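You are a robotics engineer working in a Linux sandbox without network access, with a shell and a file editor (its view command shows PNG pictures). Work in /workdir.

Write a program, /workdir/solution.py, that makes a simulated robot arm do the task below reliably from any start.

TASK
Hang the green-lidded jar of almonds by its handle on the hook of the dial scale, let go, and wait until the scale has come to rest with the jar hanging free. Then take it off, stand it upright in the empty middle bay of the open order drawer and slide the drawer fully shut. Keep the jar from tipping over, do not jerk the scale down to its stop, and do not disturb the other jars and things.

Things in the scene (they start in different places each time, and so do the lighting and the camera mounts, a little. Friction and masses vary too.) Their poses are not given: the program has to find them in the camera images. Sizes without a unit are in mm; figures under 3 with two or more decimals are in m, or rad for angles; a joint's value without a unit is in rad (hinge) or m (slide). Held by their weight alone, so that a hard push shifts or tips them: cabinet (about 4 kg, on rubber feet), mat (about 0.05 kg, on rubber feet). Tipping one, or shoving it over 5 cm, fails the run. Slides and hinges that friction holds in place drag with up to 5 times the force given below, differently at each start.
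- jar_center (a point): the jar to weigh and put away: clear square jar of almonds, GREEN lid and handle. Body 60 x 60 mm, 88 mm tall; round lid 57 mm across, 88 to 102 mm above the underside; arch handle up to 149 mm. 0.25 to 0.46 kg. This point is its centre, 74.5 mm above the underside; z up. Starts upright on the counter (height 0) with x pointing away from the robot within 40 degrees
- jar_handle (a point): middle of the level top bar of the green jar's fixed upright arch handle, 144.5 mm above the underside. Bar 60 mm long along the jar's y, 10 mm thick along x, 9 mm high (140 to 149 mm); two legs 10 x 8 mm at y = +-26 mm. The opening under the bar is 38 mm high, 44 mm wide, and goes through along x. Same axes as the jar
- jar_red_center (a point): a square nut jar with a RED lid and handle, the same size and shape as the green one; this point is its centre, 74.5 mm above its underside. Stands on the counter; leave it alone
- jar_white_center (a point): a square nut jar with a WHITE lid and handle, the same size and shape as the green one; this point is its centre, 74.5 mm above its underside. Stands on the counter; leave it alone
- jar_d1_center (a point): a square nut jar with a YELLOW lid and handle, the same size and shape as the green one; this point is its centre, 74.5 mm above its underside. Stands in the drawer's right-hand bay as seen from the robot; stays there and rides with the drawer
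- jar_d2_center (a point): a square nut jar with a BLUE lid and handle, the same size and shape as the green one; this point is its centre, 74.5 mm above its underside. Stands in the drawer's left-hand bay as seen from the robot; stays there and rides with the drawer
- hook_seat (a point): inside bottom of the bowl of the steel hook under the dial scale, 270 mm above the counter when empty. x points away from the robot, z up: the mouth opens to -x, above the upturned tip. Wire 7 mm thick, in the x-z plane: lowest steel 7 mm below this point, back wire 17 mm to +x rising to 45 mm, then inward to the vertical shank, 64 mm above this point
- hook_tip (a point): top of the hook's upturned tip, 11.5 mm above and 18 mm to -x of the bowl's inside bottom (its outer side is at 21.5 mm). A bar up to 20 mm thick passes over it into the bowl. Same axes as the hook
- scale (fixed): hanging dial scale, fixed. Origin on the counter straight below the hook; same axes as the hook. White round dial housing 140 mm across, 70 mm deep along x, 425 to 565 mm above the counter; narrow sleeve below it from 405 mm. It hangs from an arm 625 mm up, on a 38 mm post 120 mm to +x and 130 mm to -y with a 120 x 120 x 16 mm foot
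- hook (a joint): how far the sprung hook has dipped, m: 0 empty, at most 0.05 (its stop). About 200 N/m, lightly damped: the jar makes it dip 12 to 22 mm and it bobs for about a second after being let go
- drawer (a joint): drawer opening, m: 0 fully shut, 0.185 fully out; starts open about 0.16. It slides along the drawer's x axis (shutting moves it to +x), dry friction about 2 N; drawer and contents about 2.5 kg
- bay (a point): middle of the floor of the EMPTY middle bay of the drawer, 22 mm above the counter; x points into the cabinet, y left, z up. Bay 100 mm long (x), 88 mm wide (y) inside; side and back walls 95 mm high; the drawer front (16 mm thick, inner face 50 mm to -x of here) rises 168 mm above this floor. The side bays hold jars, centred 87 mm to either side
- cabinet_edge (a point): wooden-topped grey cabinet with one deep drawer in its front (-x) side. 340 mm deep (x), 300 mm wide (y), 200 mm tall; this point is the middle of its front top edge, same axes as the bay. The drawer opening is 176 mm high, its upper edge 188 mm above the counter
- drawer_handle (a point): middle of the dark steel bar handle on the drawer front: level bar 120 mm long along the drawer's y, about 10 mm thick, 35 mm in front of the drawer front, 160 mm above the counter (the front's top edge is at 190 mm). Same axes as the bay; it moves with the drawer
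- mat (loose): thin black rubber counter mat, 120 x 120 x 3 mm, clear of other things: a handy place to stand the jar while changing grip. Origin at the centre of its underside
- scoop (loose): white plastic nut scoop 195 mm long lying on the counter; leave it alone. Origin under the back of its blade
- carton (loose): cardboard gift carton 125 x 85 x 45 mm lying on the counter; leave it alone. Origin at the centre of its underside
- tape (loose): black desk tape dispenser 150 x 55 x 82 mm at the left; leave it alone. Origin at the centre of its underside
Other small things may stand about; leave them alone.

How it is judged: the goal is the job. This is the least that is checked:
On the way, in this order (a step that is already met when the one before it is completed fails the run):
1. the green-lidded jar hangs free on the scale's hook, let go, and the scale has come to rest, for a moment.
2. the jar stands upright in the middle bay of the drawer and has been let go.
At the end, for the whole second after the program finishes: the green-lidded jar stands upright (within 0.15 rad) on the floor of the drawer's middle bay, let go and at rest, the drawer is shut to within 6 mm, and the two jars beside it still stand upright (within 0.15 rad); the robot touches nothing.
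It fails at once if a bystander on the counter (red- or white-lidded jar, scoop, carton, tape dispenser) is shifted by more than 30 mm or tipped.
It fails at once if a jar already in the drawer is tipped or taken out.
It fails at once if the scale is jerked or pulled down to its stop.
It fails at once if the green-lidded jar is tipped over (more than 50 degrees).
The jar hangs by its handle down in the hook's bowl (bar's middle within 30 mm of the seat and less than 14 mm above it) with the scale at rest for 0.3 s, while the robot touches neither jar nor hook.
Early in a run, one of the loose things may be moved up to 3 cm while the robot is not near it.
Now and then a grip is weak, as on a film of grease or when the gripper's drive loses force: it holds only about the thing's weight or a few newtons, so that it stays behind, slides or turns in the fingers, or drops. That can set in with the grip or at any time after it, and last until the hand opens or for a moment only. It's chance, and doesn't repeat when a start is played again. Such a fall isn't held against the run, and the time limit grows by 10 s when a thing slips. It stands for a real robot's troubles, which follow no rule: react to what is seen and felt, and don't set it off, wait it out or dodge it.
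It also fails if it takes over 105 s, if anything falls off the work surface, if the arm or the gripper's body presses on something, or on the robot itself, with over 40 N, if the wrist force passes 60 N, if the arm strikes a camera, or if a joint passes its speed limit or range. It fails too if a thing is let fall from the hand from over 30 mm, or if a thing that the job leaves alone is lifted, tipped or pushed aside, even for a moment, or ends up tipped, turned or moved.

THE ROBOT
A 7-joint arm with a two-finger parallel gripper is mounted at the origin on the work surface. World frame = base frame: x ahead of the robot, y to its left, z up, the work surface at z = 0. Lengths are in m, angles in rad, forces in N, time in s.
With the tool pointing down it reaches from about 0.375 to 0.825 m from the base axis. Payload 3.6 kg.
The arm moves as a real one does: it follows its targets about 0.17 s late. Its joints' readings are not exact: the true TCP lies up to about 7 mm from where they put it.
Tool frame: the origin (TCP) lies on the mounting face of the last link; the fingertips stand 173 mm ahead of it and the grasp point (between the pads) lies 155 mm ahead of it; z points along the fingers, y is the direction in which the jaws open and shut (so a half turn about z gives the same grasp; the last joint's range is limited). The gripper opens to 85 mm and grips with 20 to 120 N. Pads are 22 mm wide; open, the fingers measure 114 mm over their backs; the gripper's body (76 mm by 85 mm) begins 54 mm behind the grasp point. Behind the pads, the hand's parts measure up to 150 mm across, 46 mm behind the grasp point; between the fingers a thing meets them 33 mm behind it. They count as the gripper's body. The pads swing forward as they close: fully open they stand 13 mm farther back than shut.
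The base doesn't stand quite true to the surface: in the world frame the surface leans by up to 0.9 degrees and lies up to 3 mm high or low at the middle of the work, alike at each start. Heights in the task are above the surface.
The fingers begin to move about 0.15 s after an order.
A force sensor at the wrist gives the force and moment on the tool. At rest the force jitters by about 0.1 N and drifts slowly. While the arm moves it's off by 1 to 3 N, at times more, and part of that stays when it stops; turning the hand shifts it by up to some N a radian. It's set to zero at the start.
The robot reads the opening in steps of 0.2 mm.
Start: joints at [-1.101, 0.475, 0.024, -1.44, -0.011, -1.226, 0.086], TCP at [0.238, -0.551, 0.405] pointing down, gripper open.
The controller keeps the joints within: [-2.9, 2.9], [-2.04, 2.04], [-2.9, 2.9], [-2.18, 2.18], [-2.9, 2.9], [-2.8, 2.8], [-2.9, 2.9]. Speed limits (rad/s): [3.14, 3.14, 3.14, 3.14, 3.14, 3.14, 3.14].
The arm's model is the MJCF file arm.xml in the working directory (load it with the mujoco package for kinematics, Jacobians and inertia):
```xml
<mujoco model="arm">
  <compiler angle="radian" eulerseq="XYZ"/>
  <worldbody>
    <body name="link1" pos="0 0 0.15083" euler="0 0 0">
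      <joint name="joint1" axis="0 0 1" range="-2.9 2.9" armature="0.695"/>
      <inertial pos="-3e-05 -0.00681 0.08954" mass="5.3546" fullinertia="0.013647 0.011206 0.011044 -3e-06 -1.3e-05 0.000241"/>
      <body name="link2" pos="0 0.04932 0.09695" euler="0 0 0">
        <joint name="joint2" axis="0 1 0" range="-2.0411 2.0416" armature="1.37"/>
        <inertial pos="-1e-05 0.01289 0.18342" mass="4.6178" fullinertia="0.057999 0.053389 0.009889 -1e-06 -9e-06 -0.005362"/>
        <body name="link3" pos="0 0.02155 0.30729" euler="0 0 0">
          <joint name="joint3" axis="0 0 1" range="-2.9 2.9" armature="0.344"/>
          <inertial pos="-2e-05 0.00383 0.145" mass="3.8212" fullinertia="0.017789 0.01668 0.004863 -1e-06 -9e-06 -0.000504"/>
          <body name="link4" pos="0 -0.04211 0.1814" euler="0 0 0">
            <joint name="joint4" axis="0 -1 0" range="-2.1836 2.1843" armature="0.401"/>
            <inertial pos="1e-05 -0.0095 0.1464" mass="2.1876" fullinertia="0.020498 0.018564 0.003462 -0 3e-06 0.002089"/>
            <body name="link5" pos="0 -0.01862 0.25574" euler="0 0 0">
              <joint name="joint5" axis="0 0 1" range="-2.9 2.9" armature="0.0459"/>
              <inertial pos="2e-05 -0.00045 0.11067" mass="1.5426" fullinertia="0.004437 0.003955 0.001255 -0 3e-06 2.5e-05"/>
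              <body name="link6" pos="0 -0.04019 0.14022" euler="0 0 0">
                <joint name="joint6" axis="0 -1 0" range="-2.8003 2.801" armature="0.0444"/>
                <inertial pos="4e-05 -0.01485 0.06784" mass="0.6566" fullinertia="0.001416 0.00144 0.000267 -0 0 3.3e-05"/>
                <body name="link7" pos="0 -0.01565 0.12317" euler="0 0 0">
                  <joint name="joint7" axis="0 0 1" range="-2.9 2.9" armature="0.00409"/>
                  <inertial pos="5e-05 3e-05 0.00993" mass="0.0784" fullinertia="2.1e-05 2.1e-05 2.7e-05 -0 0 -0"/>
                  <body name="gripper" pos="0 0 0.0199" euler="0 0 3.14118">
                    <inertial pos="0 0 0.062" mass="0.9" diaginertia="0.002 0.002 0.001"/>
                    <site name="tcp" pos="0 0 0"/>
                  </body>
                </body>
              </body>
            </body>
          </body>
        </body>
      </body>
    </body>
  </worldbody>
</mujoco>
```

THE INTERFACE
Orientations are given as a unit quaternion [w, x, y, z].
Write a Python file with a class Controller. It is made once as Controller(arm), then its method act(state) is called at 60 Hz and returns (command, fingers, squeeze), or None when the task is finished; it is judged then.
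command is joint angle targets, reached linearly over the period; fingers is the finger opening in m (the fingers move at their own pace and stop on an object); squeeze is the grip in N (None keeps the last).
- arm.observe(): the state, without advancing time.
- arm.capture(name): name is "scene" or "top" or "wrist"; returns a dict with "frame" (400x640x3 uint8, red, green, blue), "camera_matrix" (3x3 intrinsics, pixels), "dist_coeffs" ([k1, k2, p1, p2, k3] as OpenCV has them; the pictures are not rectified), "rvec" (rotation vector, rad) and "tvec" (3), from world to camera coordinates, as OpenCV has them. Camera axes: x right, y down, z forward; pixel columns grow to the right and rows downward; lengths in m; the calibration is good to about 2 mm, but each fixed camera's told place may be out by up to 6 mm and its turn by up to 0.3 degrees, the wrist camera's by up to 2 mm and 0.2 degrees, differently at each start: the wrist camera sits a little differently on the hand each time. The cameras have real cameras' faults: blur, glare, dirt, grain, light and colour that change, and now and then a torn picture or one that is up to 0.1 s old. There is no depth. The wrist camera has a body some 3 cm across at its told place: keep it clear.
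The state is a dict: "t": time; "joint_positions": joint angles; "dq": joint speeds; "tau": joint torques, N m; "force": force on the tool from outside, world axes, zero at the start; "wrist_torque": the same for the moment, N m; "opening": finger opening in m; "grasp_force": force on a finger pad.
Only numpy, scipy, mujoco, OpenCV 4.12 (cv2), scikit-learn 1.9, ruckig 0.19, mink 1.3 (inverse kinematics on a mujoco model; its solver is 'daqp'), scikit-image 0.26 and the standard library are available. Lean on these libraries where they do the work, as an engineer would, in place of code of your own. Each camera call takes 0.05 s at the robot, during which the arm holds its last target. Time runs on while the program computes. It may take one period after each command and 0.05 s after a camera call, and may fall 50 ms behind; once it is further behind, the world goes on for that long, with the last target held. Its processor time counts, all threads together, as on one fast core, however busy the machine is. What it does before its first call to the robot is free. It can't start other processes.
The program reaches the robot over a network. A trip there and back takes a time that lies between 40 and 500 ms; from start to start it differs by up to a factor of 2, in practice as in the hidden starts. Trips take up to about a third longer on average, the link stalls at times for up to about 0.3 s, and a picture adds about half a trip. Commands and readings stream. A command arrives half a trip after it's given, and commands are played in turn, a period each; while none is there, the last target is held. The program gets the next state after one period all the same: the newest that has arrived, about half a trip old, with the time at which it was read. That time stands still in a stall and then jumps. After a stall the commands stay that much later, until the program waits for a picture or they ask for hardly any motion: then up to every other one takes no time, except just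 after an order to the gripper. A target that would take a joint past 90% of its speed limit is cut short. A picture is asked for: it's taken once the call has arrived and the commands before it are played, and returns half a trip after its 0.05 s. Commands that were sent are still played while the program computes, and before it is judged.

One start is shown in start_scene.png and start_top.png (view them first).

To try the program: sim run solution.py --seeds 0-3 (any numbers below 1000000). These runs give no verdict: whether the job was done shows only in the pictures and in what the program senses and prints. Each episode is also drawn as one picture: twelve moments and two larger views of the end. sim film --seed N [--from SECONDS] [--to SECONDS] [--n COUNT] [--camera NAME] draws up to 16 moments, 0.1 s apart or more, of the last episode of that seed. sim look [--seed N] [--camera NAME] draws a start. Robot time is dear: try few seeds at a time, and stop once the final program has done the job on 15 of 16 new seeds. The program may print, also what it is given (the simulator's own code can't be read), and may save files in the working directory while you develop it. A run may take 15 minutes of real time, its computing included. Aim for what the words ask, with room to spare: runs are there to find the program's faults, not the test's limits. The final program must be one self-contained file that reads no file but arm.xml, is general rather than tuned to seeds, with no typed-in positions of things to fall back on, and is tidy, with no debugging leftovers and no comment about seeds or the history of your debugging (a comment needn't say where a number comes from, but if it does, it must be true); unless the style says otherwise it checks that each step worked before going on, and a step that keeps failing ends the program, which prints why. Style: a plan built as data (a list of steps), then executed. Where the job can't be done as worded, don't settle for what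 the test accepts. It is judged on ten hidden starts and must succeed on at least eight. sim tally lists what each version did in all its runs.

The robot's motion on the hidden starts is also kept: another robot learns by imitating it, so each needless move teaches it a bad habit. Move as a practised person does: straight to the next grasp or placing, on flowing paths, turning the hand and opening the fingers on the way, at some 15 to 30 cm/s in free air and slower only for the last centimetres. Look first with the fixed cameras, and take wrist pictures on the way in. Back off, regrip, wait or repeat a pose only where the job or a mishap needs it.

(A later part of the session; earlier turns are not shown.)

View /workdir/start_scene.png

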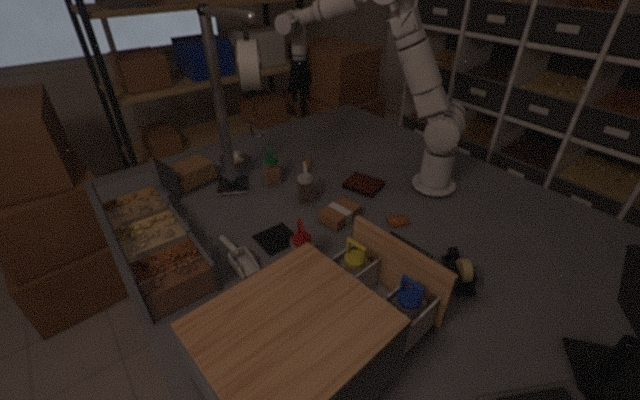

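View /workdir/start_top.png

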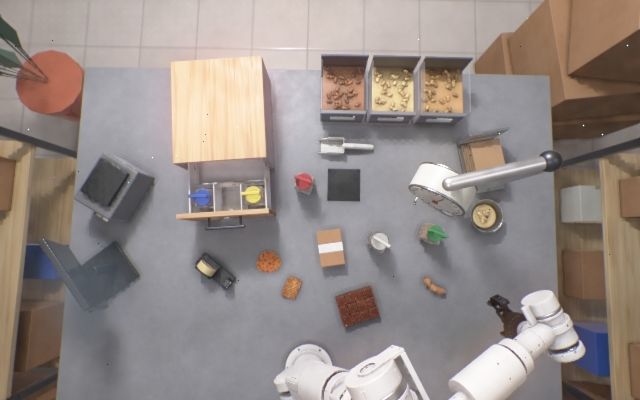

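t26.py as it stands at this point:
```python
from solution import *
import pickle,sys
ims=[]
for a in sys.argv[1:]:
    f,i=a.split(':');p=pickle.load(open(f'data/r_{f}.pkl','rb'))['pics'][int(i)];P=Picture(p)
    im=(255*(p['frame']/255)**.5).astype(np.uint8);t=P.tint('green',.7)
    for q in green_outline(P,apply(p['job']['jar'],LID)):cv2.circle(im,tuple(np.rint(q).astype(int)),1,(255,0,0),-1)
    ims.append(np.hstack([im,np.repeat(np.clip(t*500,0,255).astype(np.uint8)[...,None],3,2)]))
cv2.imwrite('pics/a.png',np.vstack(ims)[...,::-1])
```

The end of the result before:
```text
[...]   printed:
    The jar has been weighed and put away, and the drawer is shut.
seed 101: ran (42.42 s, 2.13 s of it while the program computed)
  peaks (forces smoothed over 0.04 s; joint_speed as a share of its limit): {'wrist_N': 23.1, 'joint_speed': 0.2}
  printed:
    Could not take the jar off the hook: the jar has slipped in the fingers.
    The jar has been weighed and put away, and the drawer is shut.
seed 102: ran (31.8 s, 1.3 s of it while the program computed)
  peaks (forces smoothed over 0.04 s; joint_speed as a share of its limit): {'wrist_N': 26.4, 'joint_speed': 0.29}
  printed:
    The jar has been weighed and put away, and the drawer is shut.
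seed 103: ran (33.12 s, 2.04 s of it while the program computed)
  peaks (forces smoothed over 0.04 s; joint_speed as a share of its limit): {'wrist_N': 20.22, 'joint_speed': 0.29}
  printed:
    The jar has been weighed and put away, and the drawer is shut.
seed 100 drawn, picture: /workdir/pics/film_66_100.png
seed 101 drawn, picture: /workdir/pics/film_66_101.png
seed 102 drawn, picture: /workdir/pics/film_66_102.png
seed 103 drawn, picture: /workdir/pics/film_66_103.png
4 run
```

```bash
cd /workdir && sim run solution.py --seeds 104-107; sim film --seed 101 --from 10 --to 34 --n 16 --camera wrist
```

View /workdir/pics/film_66_101.png

```text
seed 104: ran (34.4 s, 1.6 s of it while the program computed)
  peaks (forces smoothed over 0.04 s; joint_speed as a share of its limit): {'wrist_N': 20.64, 'joint_speed': 0.22}
  printed:
    The jar has been weighed and put away, and the drawer is shut.
seed 105: ran (34.21 s, 1.47 s of it while the program computed)
  peaks (forces smoothed over 0.04 s; joint_speed as a share of its limit): {'wrist_N': 23.15, 'joint_speed': 0.33}
  printed:
    The jar has been weighed and put away, and the drawer is shut.
seed 106: ran (33.14 s, 1.62 s of it while the program computed)
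  peaks (forces smoothed over 0.04 s; joint_speed as a share of its limit): {'wrist_N': 22.84, 'joint_speed': 0.31}
  printed:
    The jar has been weighed and put away, and the drawer is shut.
seed 107: ran (31.92 s, 1.63 s of it while the program computed)
  peaks (forces smoothed over 0.04 s; joint_speed as a share of its limit): {'wrist_N': 25.37, 'joint_speed': 0.28}
  printed:
    The jar has been weighed and put away, and the drawer is shut.
seed 104 drawn, picture: /workdir/pics/film_70_104.png
seed 105 drawn, picture: /workdir/pics/film_70_105.png
seed 106 drawn, picture: /workdir/pics/film_70_106.png
seed 107 drawn, picture: /workdir/pics/film_70_107.png
4 run
picture: /workdir/pics/part_5_101.png
```

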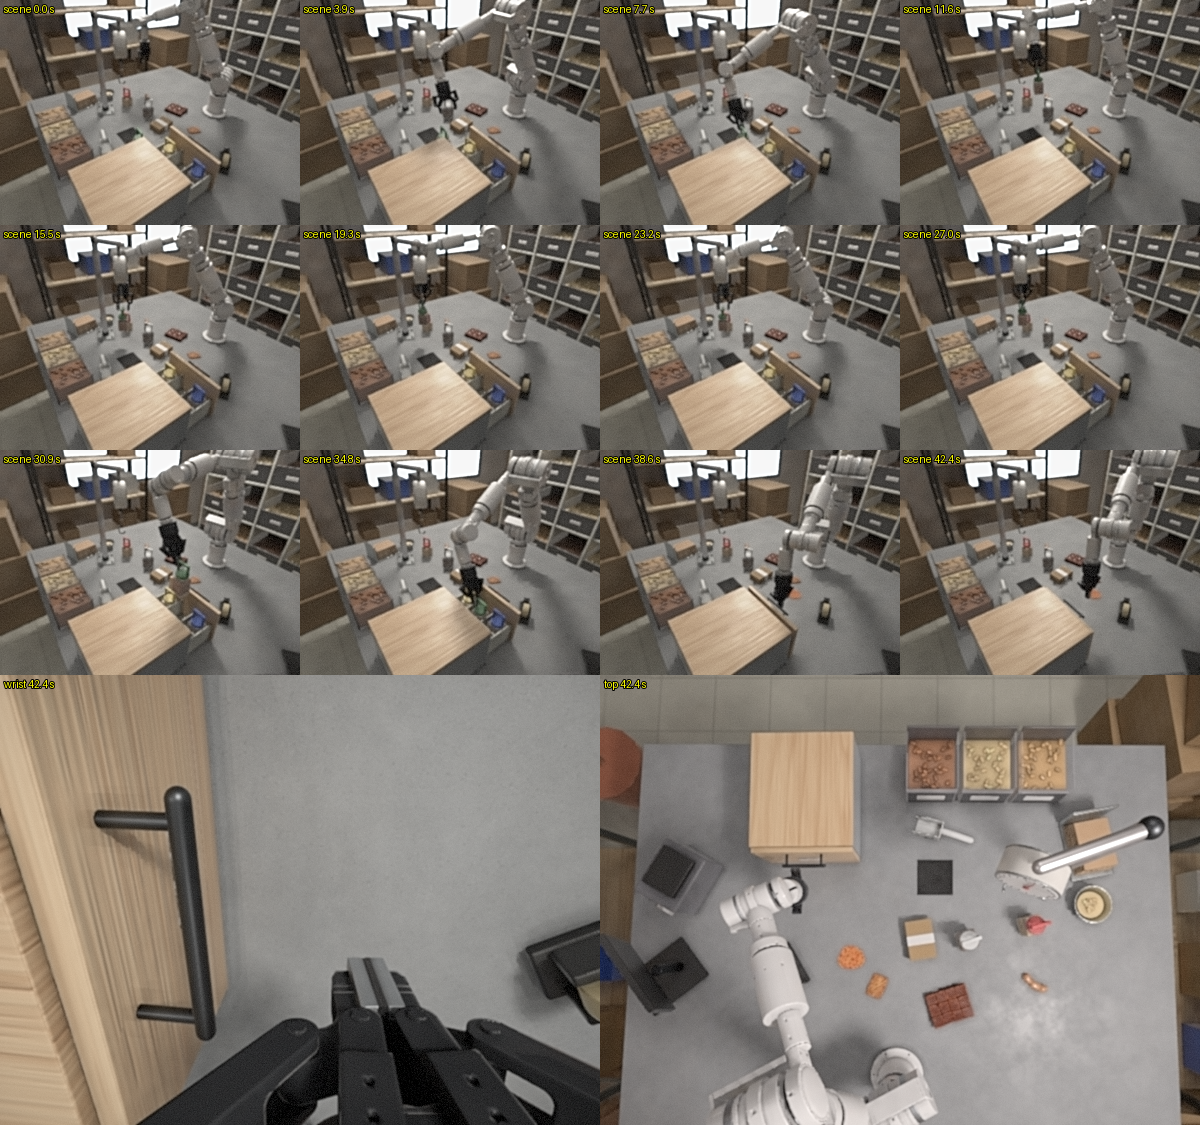

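View /workdir/pics/part_5_101.png

```bash
cd /workdir && sim run solution.py --seeds 108-111
```

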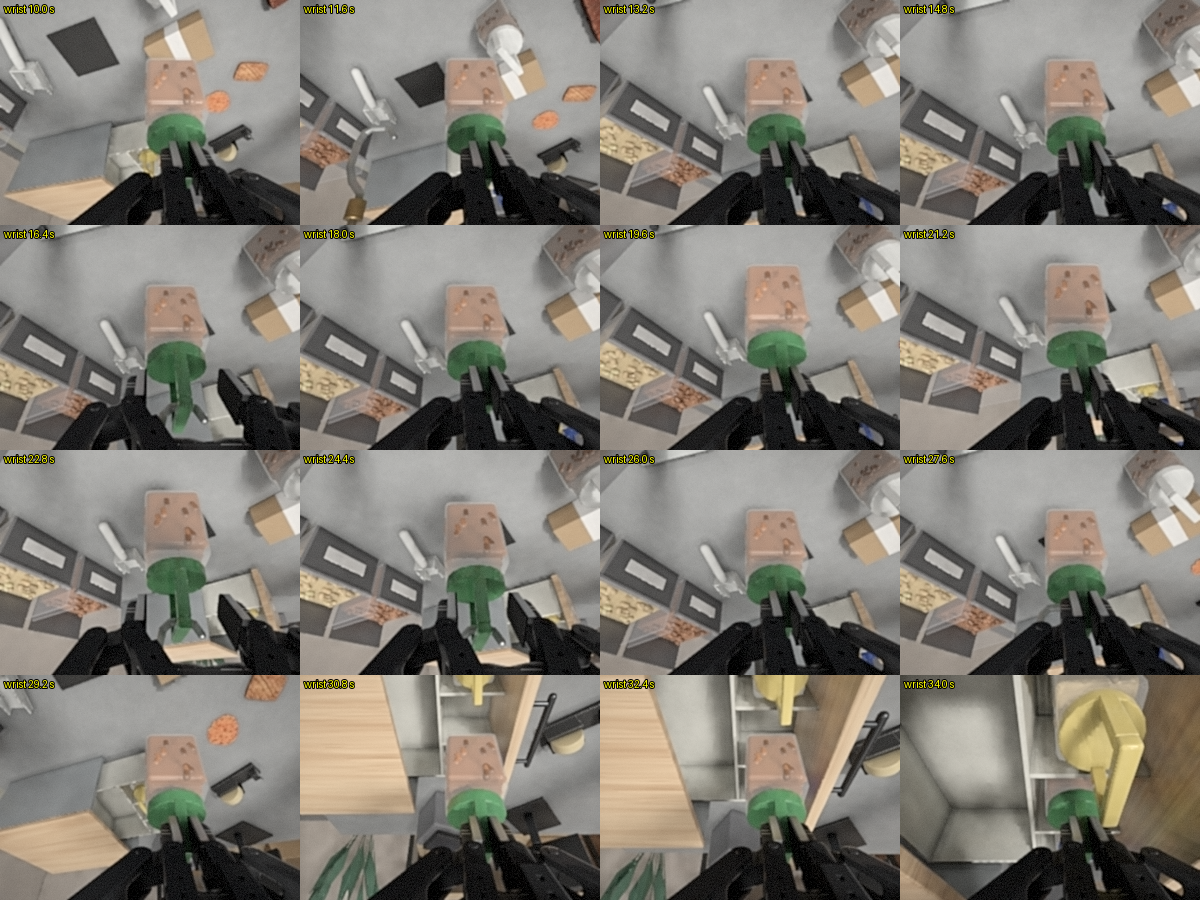

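```text
seed 108: ran (33.53 s, 1.72 s of it while the program computed)
  peaks (forces smoothed over 0.04 s; joint_speed as a share of its limit): {'wrist_N': 21.28, 'joint_speed': 0.34}
  printed:
    The jar has been weighed and put away, and the drawer is shut.
seed 109: ran (37.62 s, 2.73 s of it while the program computed)
  peaks (forces smoothed over 0.04 s; joint_speed as a share of its limit): {'wrist_N': 20.43, 'joint_speed': 0.23}
  printed:
    Could not hang the jar on the hook: the jar slipped out of the fingers.
    The jar has been weighed and put away, and the drawer is shut.
seed 110: ran (33.59 s, 2.03 s of it while the program computed)
  peaks (forces smoothed over 0.04 s; joint_speed as a share of its limit): {'wrist_N': 24.37, 'joint_speed': 0.28}
  printed:
    The jar has been weighed and put away, and the drawer is shut.
seed 111: ran (35.4 s, 2.05 s of it while the program computed)
  peaks (forces smoothed over 0.04 s; joint_speed as a share of its limit): {'wrist_N': 23.1, 'joint_speed': 0.21}
  printed:
    The jar has been weighed and put away, and the drawer is shut.
seed 108 drawn, picture: /workdir/pics/film_74_108.png
seed 109 drawn, picture: /workdir/pics/film_74_109.png
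seed 110 drawn, picture: /workdir/pics/film_74_110.png
seed 111 drawn, picture: /workdir/pics/film_74_111.png
4 run
```

```bash
cd /workdir && sim run solution.py --seeds 112-115; sim tally | tail -8; python - <<'E'
import cv2,glob,numpy as np
ims=[]
for s in range(100,116):
    im=cv2.imread(sorted(glob.glob(f'pics/film_*_{s}.png'))[-1]);t=cv2.resize(im[675:,600:],(480,360),interpolation=cv2.INTER_AREA);cv2.putText(t,str(s),(400,30),0,.9,(0,0,255),2);ims.append(t)
cv2.imwrite('pics/a.png',np.vstack([np.hstack(ims[k:k+4]) for k in range(0,16,4)]))
E
```

View /workdir/pics/a.png

```text
seed 112: ran (33.59 s, 2.04 s of it while the program computed)
  peaks (forces smoothed over 0.04 s; joint_speed as a share of its limit): {'wrist_N': 26.22, 'joint_speed': 0.33}
  printed:
    The jar has been weighed and put away, and the drawer is shut.
seed 113: ran (30.45 s, 1.5 s of it while the program computed)
  peaks (forces smoothed over 0.04 s; joint_speed as a share of its limit): {'wrist_N': 23.26, 'joint_speed': 0.27}
  printed:
    The jar has been weighed and put away, and the drawer is shut.
seed 114: ran (33.23 s, 2.29 s of it while the program computed)
  peaks (forces smoothed over 0.04 s; joint_speed as a share of its limit): {'wrist_N': 23.22, 'joint_speed': 0.3}
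  printed:
    The jar has been weighed and put away, and the drawer is shut.
seed 115: ran (34.01 s, 1.83 s of it while the program computed)
  peaks (forces smoothed over 0.04 s; joint_speed as a share of its limit): {'wrist_N': 28.45, 'joint_speed': 0.23}
  printed:
    The jar has been weighed and put away, and the drawer is shut.
seed 112 drawn, picture: /workdir/pics/film_78_112.png
seed 113 drawn, picture: /workdir/pics/film_78_113.png
seed 114 drawn, picture: /workdir/pics/film_78_114.png
seed 115 drawn, picture: /workdir/pics/film_78_115.png
4 run
version 7, dev.py: 4 runs, on seeds 0-3; peak wrist force 36 N, highest fall 1 mm, largest shift of a thing to be left alone 0 mm
version 8, dev.py: 8 runs, on seeds 4-11; peak wrist force 61 N, highest fall 0 mm, largest shift of a thing to be left alone 0 mm
version 9, dev.py: 8 runs, on seeds 4,10,12-14,16-18; peak wrist force 2 N, highest fall 0 mm, largest shift of a thing to be left alone 0 mm
version 10, dev.py: 4 runs, on seeds 4,9-10,19; peak wrist force 33 N, highest fall 1 mm, largest shift of a thing to be left alone 0 mm
version 11, dev.py: 4 runs, on seeds 19-22; peak wrist force 30 N, highest fall 0 mm, largest shift of a thing to be left alone 0 mm
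version 12, dev.py: 4 runs, on seeds 23-26; peak wrist force 31 N, highest fall 0 mm, largest shift of a thing to be left alone 0 mm
version 13, dev.py: 4 runs, on seeds 24,27-29; peak wrist force 29 N, highest fall 0 mm, largest shift of a thing to be left alone 0 mm
version 14, solution.py as it stands: 16 runs, on seeds 100-115; peak wrist force 28 N, highest fall 0 mm, largest shift of a thing to be left alone 0 mm
```

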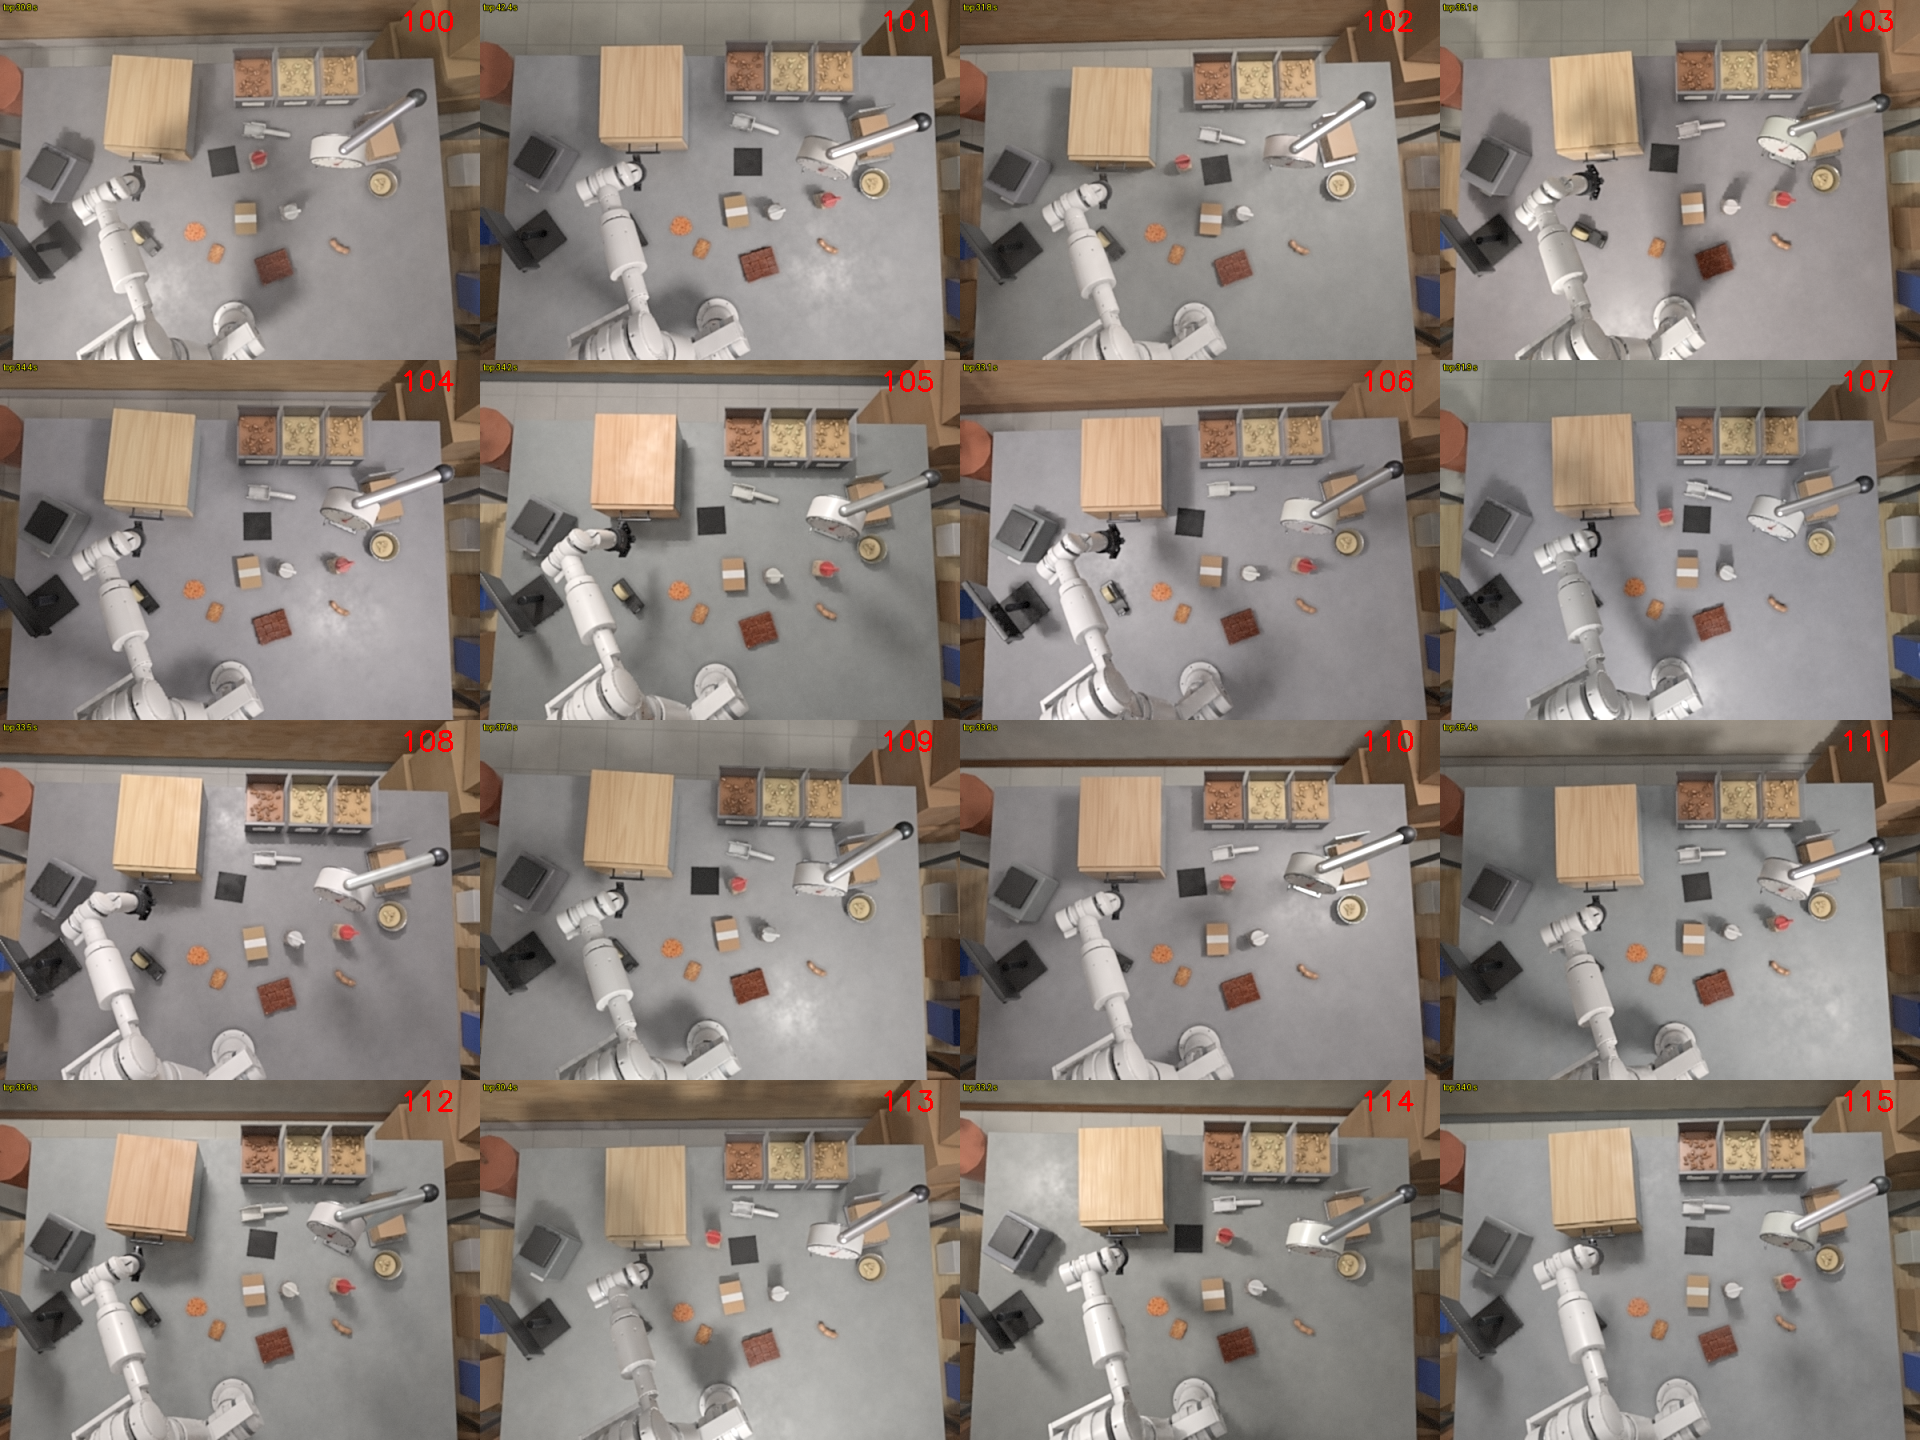

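```bash
cd /workdir && python - <<'E'
import subprocess,cv2,numpy as np
T=dict(zip(range(100,116),[30.79,42.42,31.8,33.12,34.4,34.21,33.14,31.92,33.53,37.62,33.59,35.4,33.59,30.45,33.23,34.01]));ims=[]
for s,t in T.items():
    o=subprocess.run(f'sim film --seed {s} --from {t-5.6:.1f} --to {t-5.0:.1f} --n 2 --camera top',shell=True,capture_output=True,text=True).stdout
    im=cv2.imread(o.split()[-1]);h,w=im.shape[:2];ims.append(im)
print(ims[0].shape)
h=ims[0].shape[0];tw=h*4//3
out=[cv2.resize(im[int(h*.2):int(h*.62),tw+int(tw*.17):tw+int(tw*.5)],(400,380),interpolation=cv2.INTER_CUBIC) for im in ims]
cv2.imwrite('pics/a.png',np.vstack([np.hstack(out[k:k+4]) for k in range(0,16,4)]))
E
grep -niE 'seed|todo|debug|pickle|open\(' solution.py; grep -c print solution.py; wc -l solution.py
```

View /workdir/pics/a.png

```text
(450, 1200, 3)
3
1174 solution.py
```

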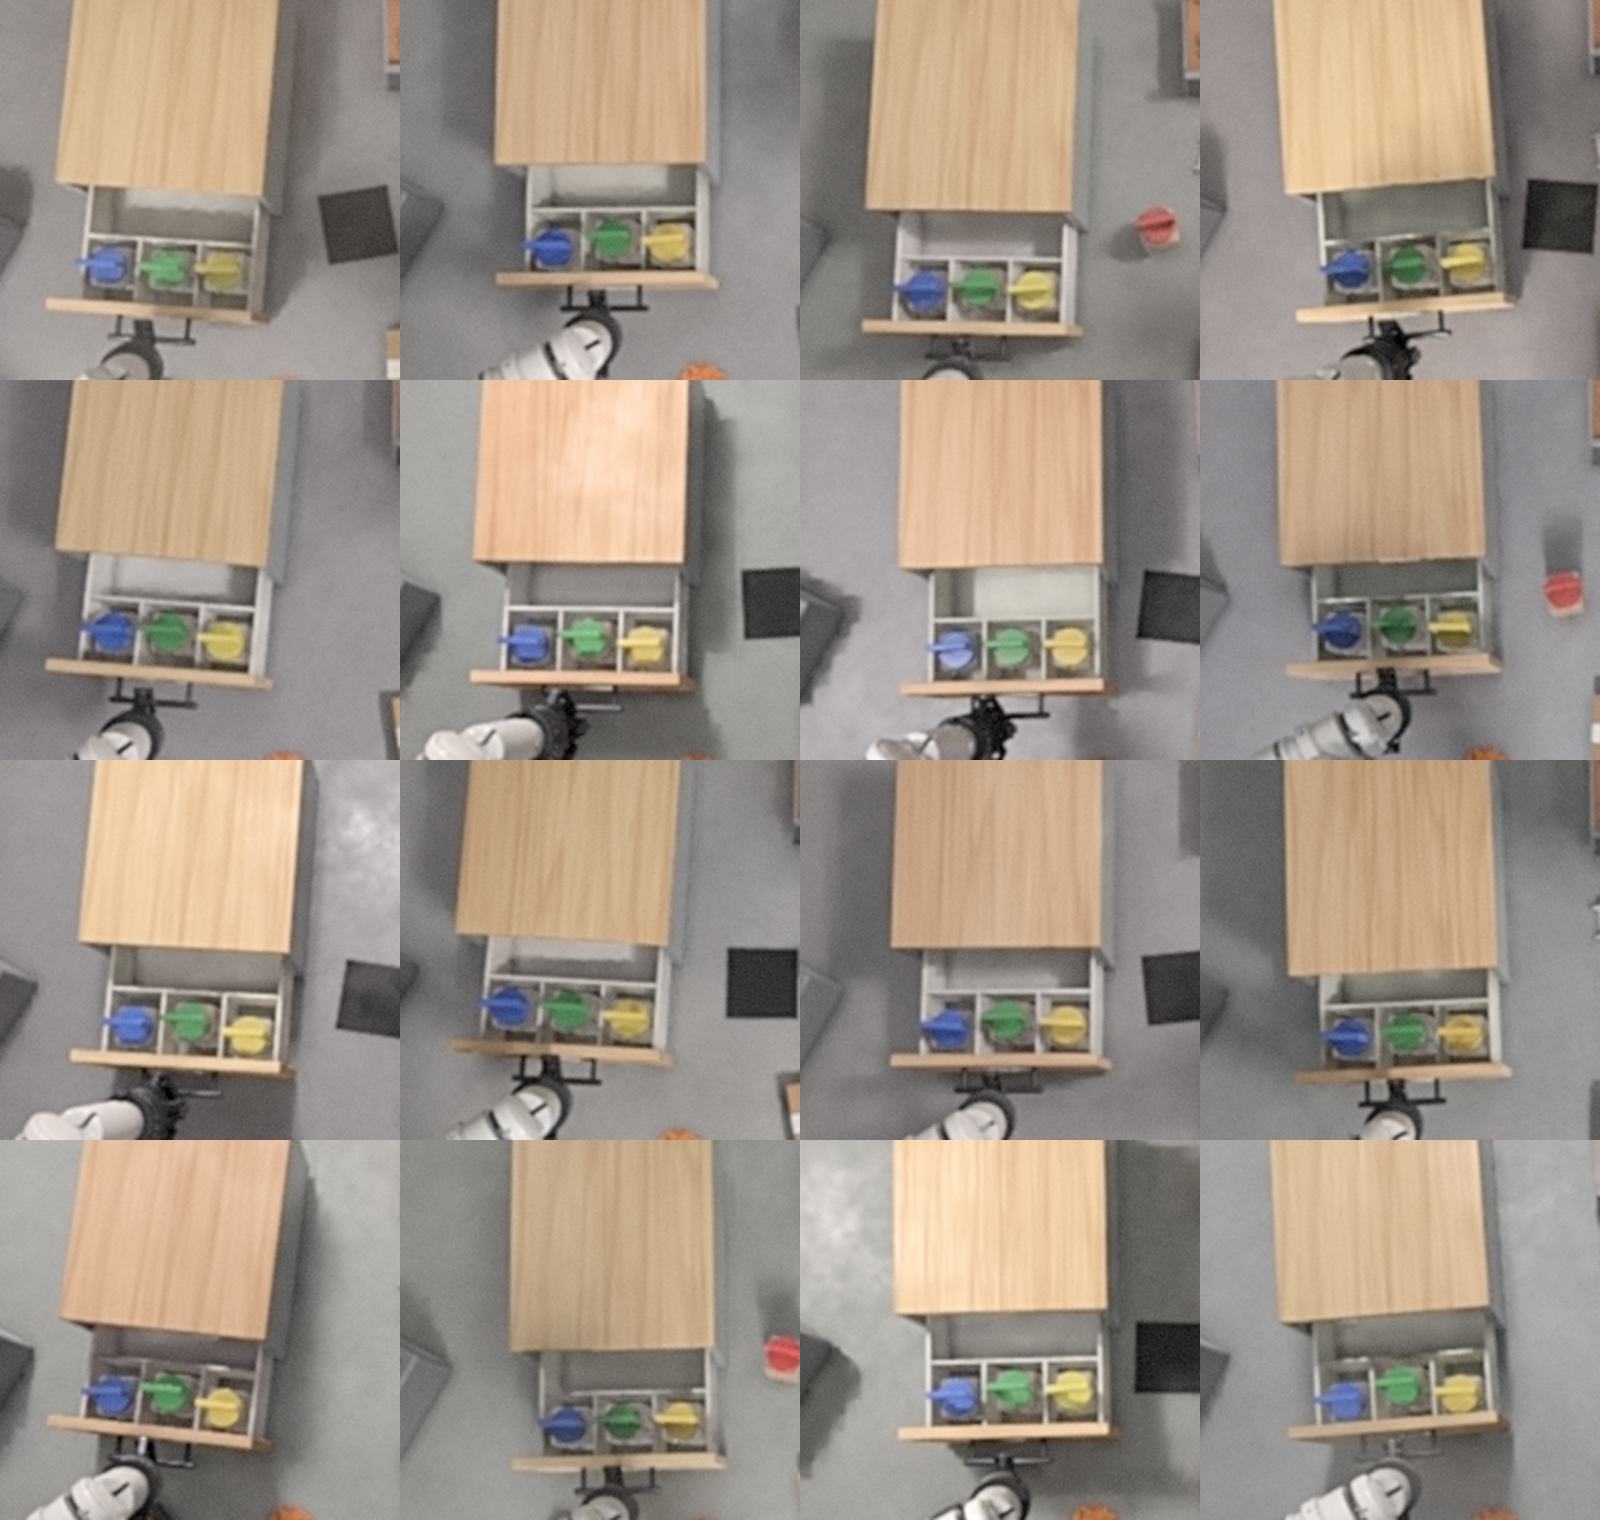

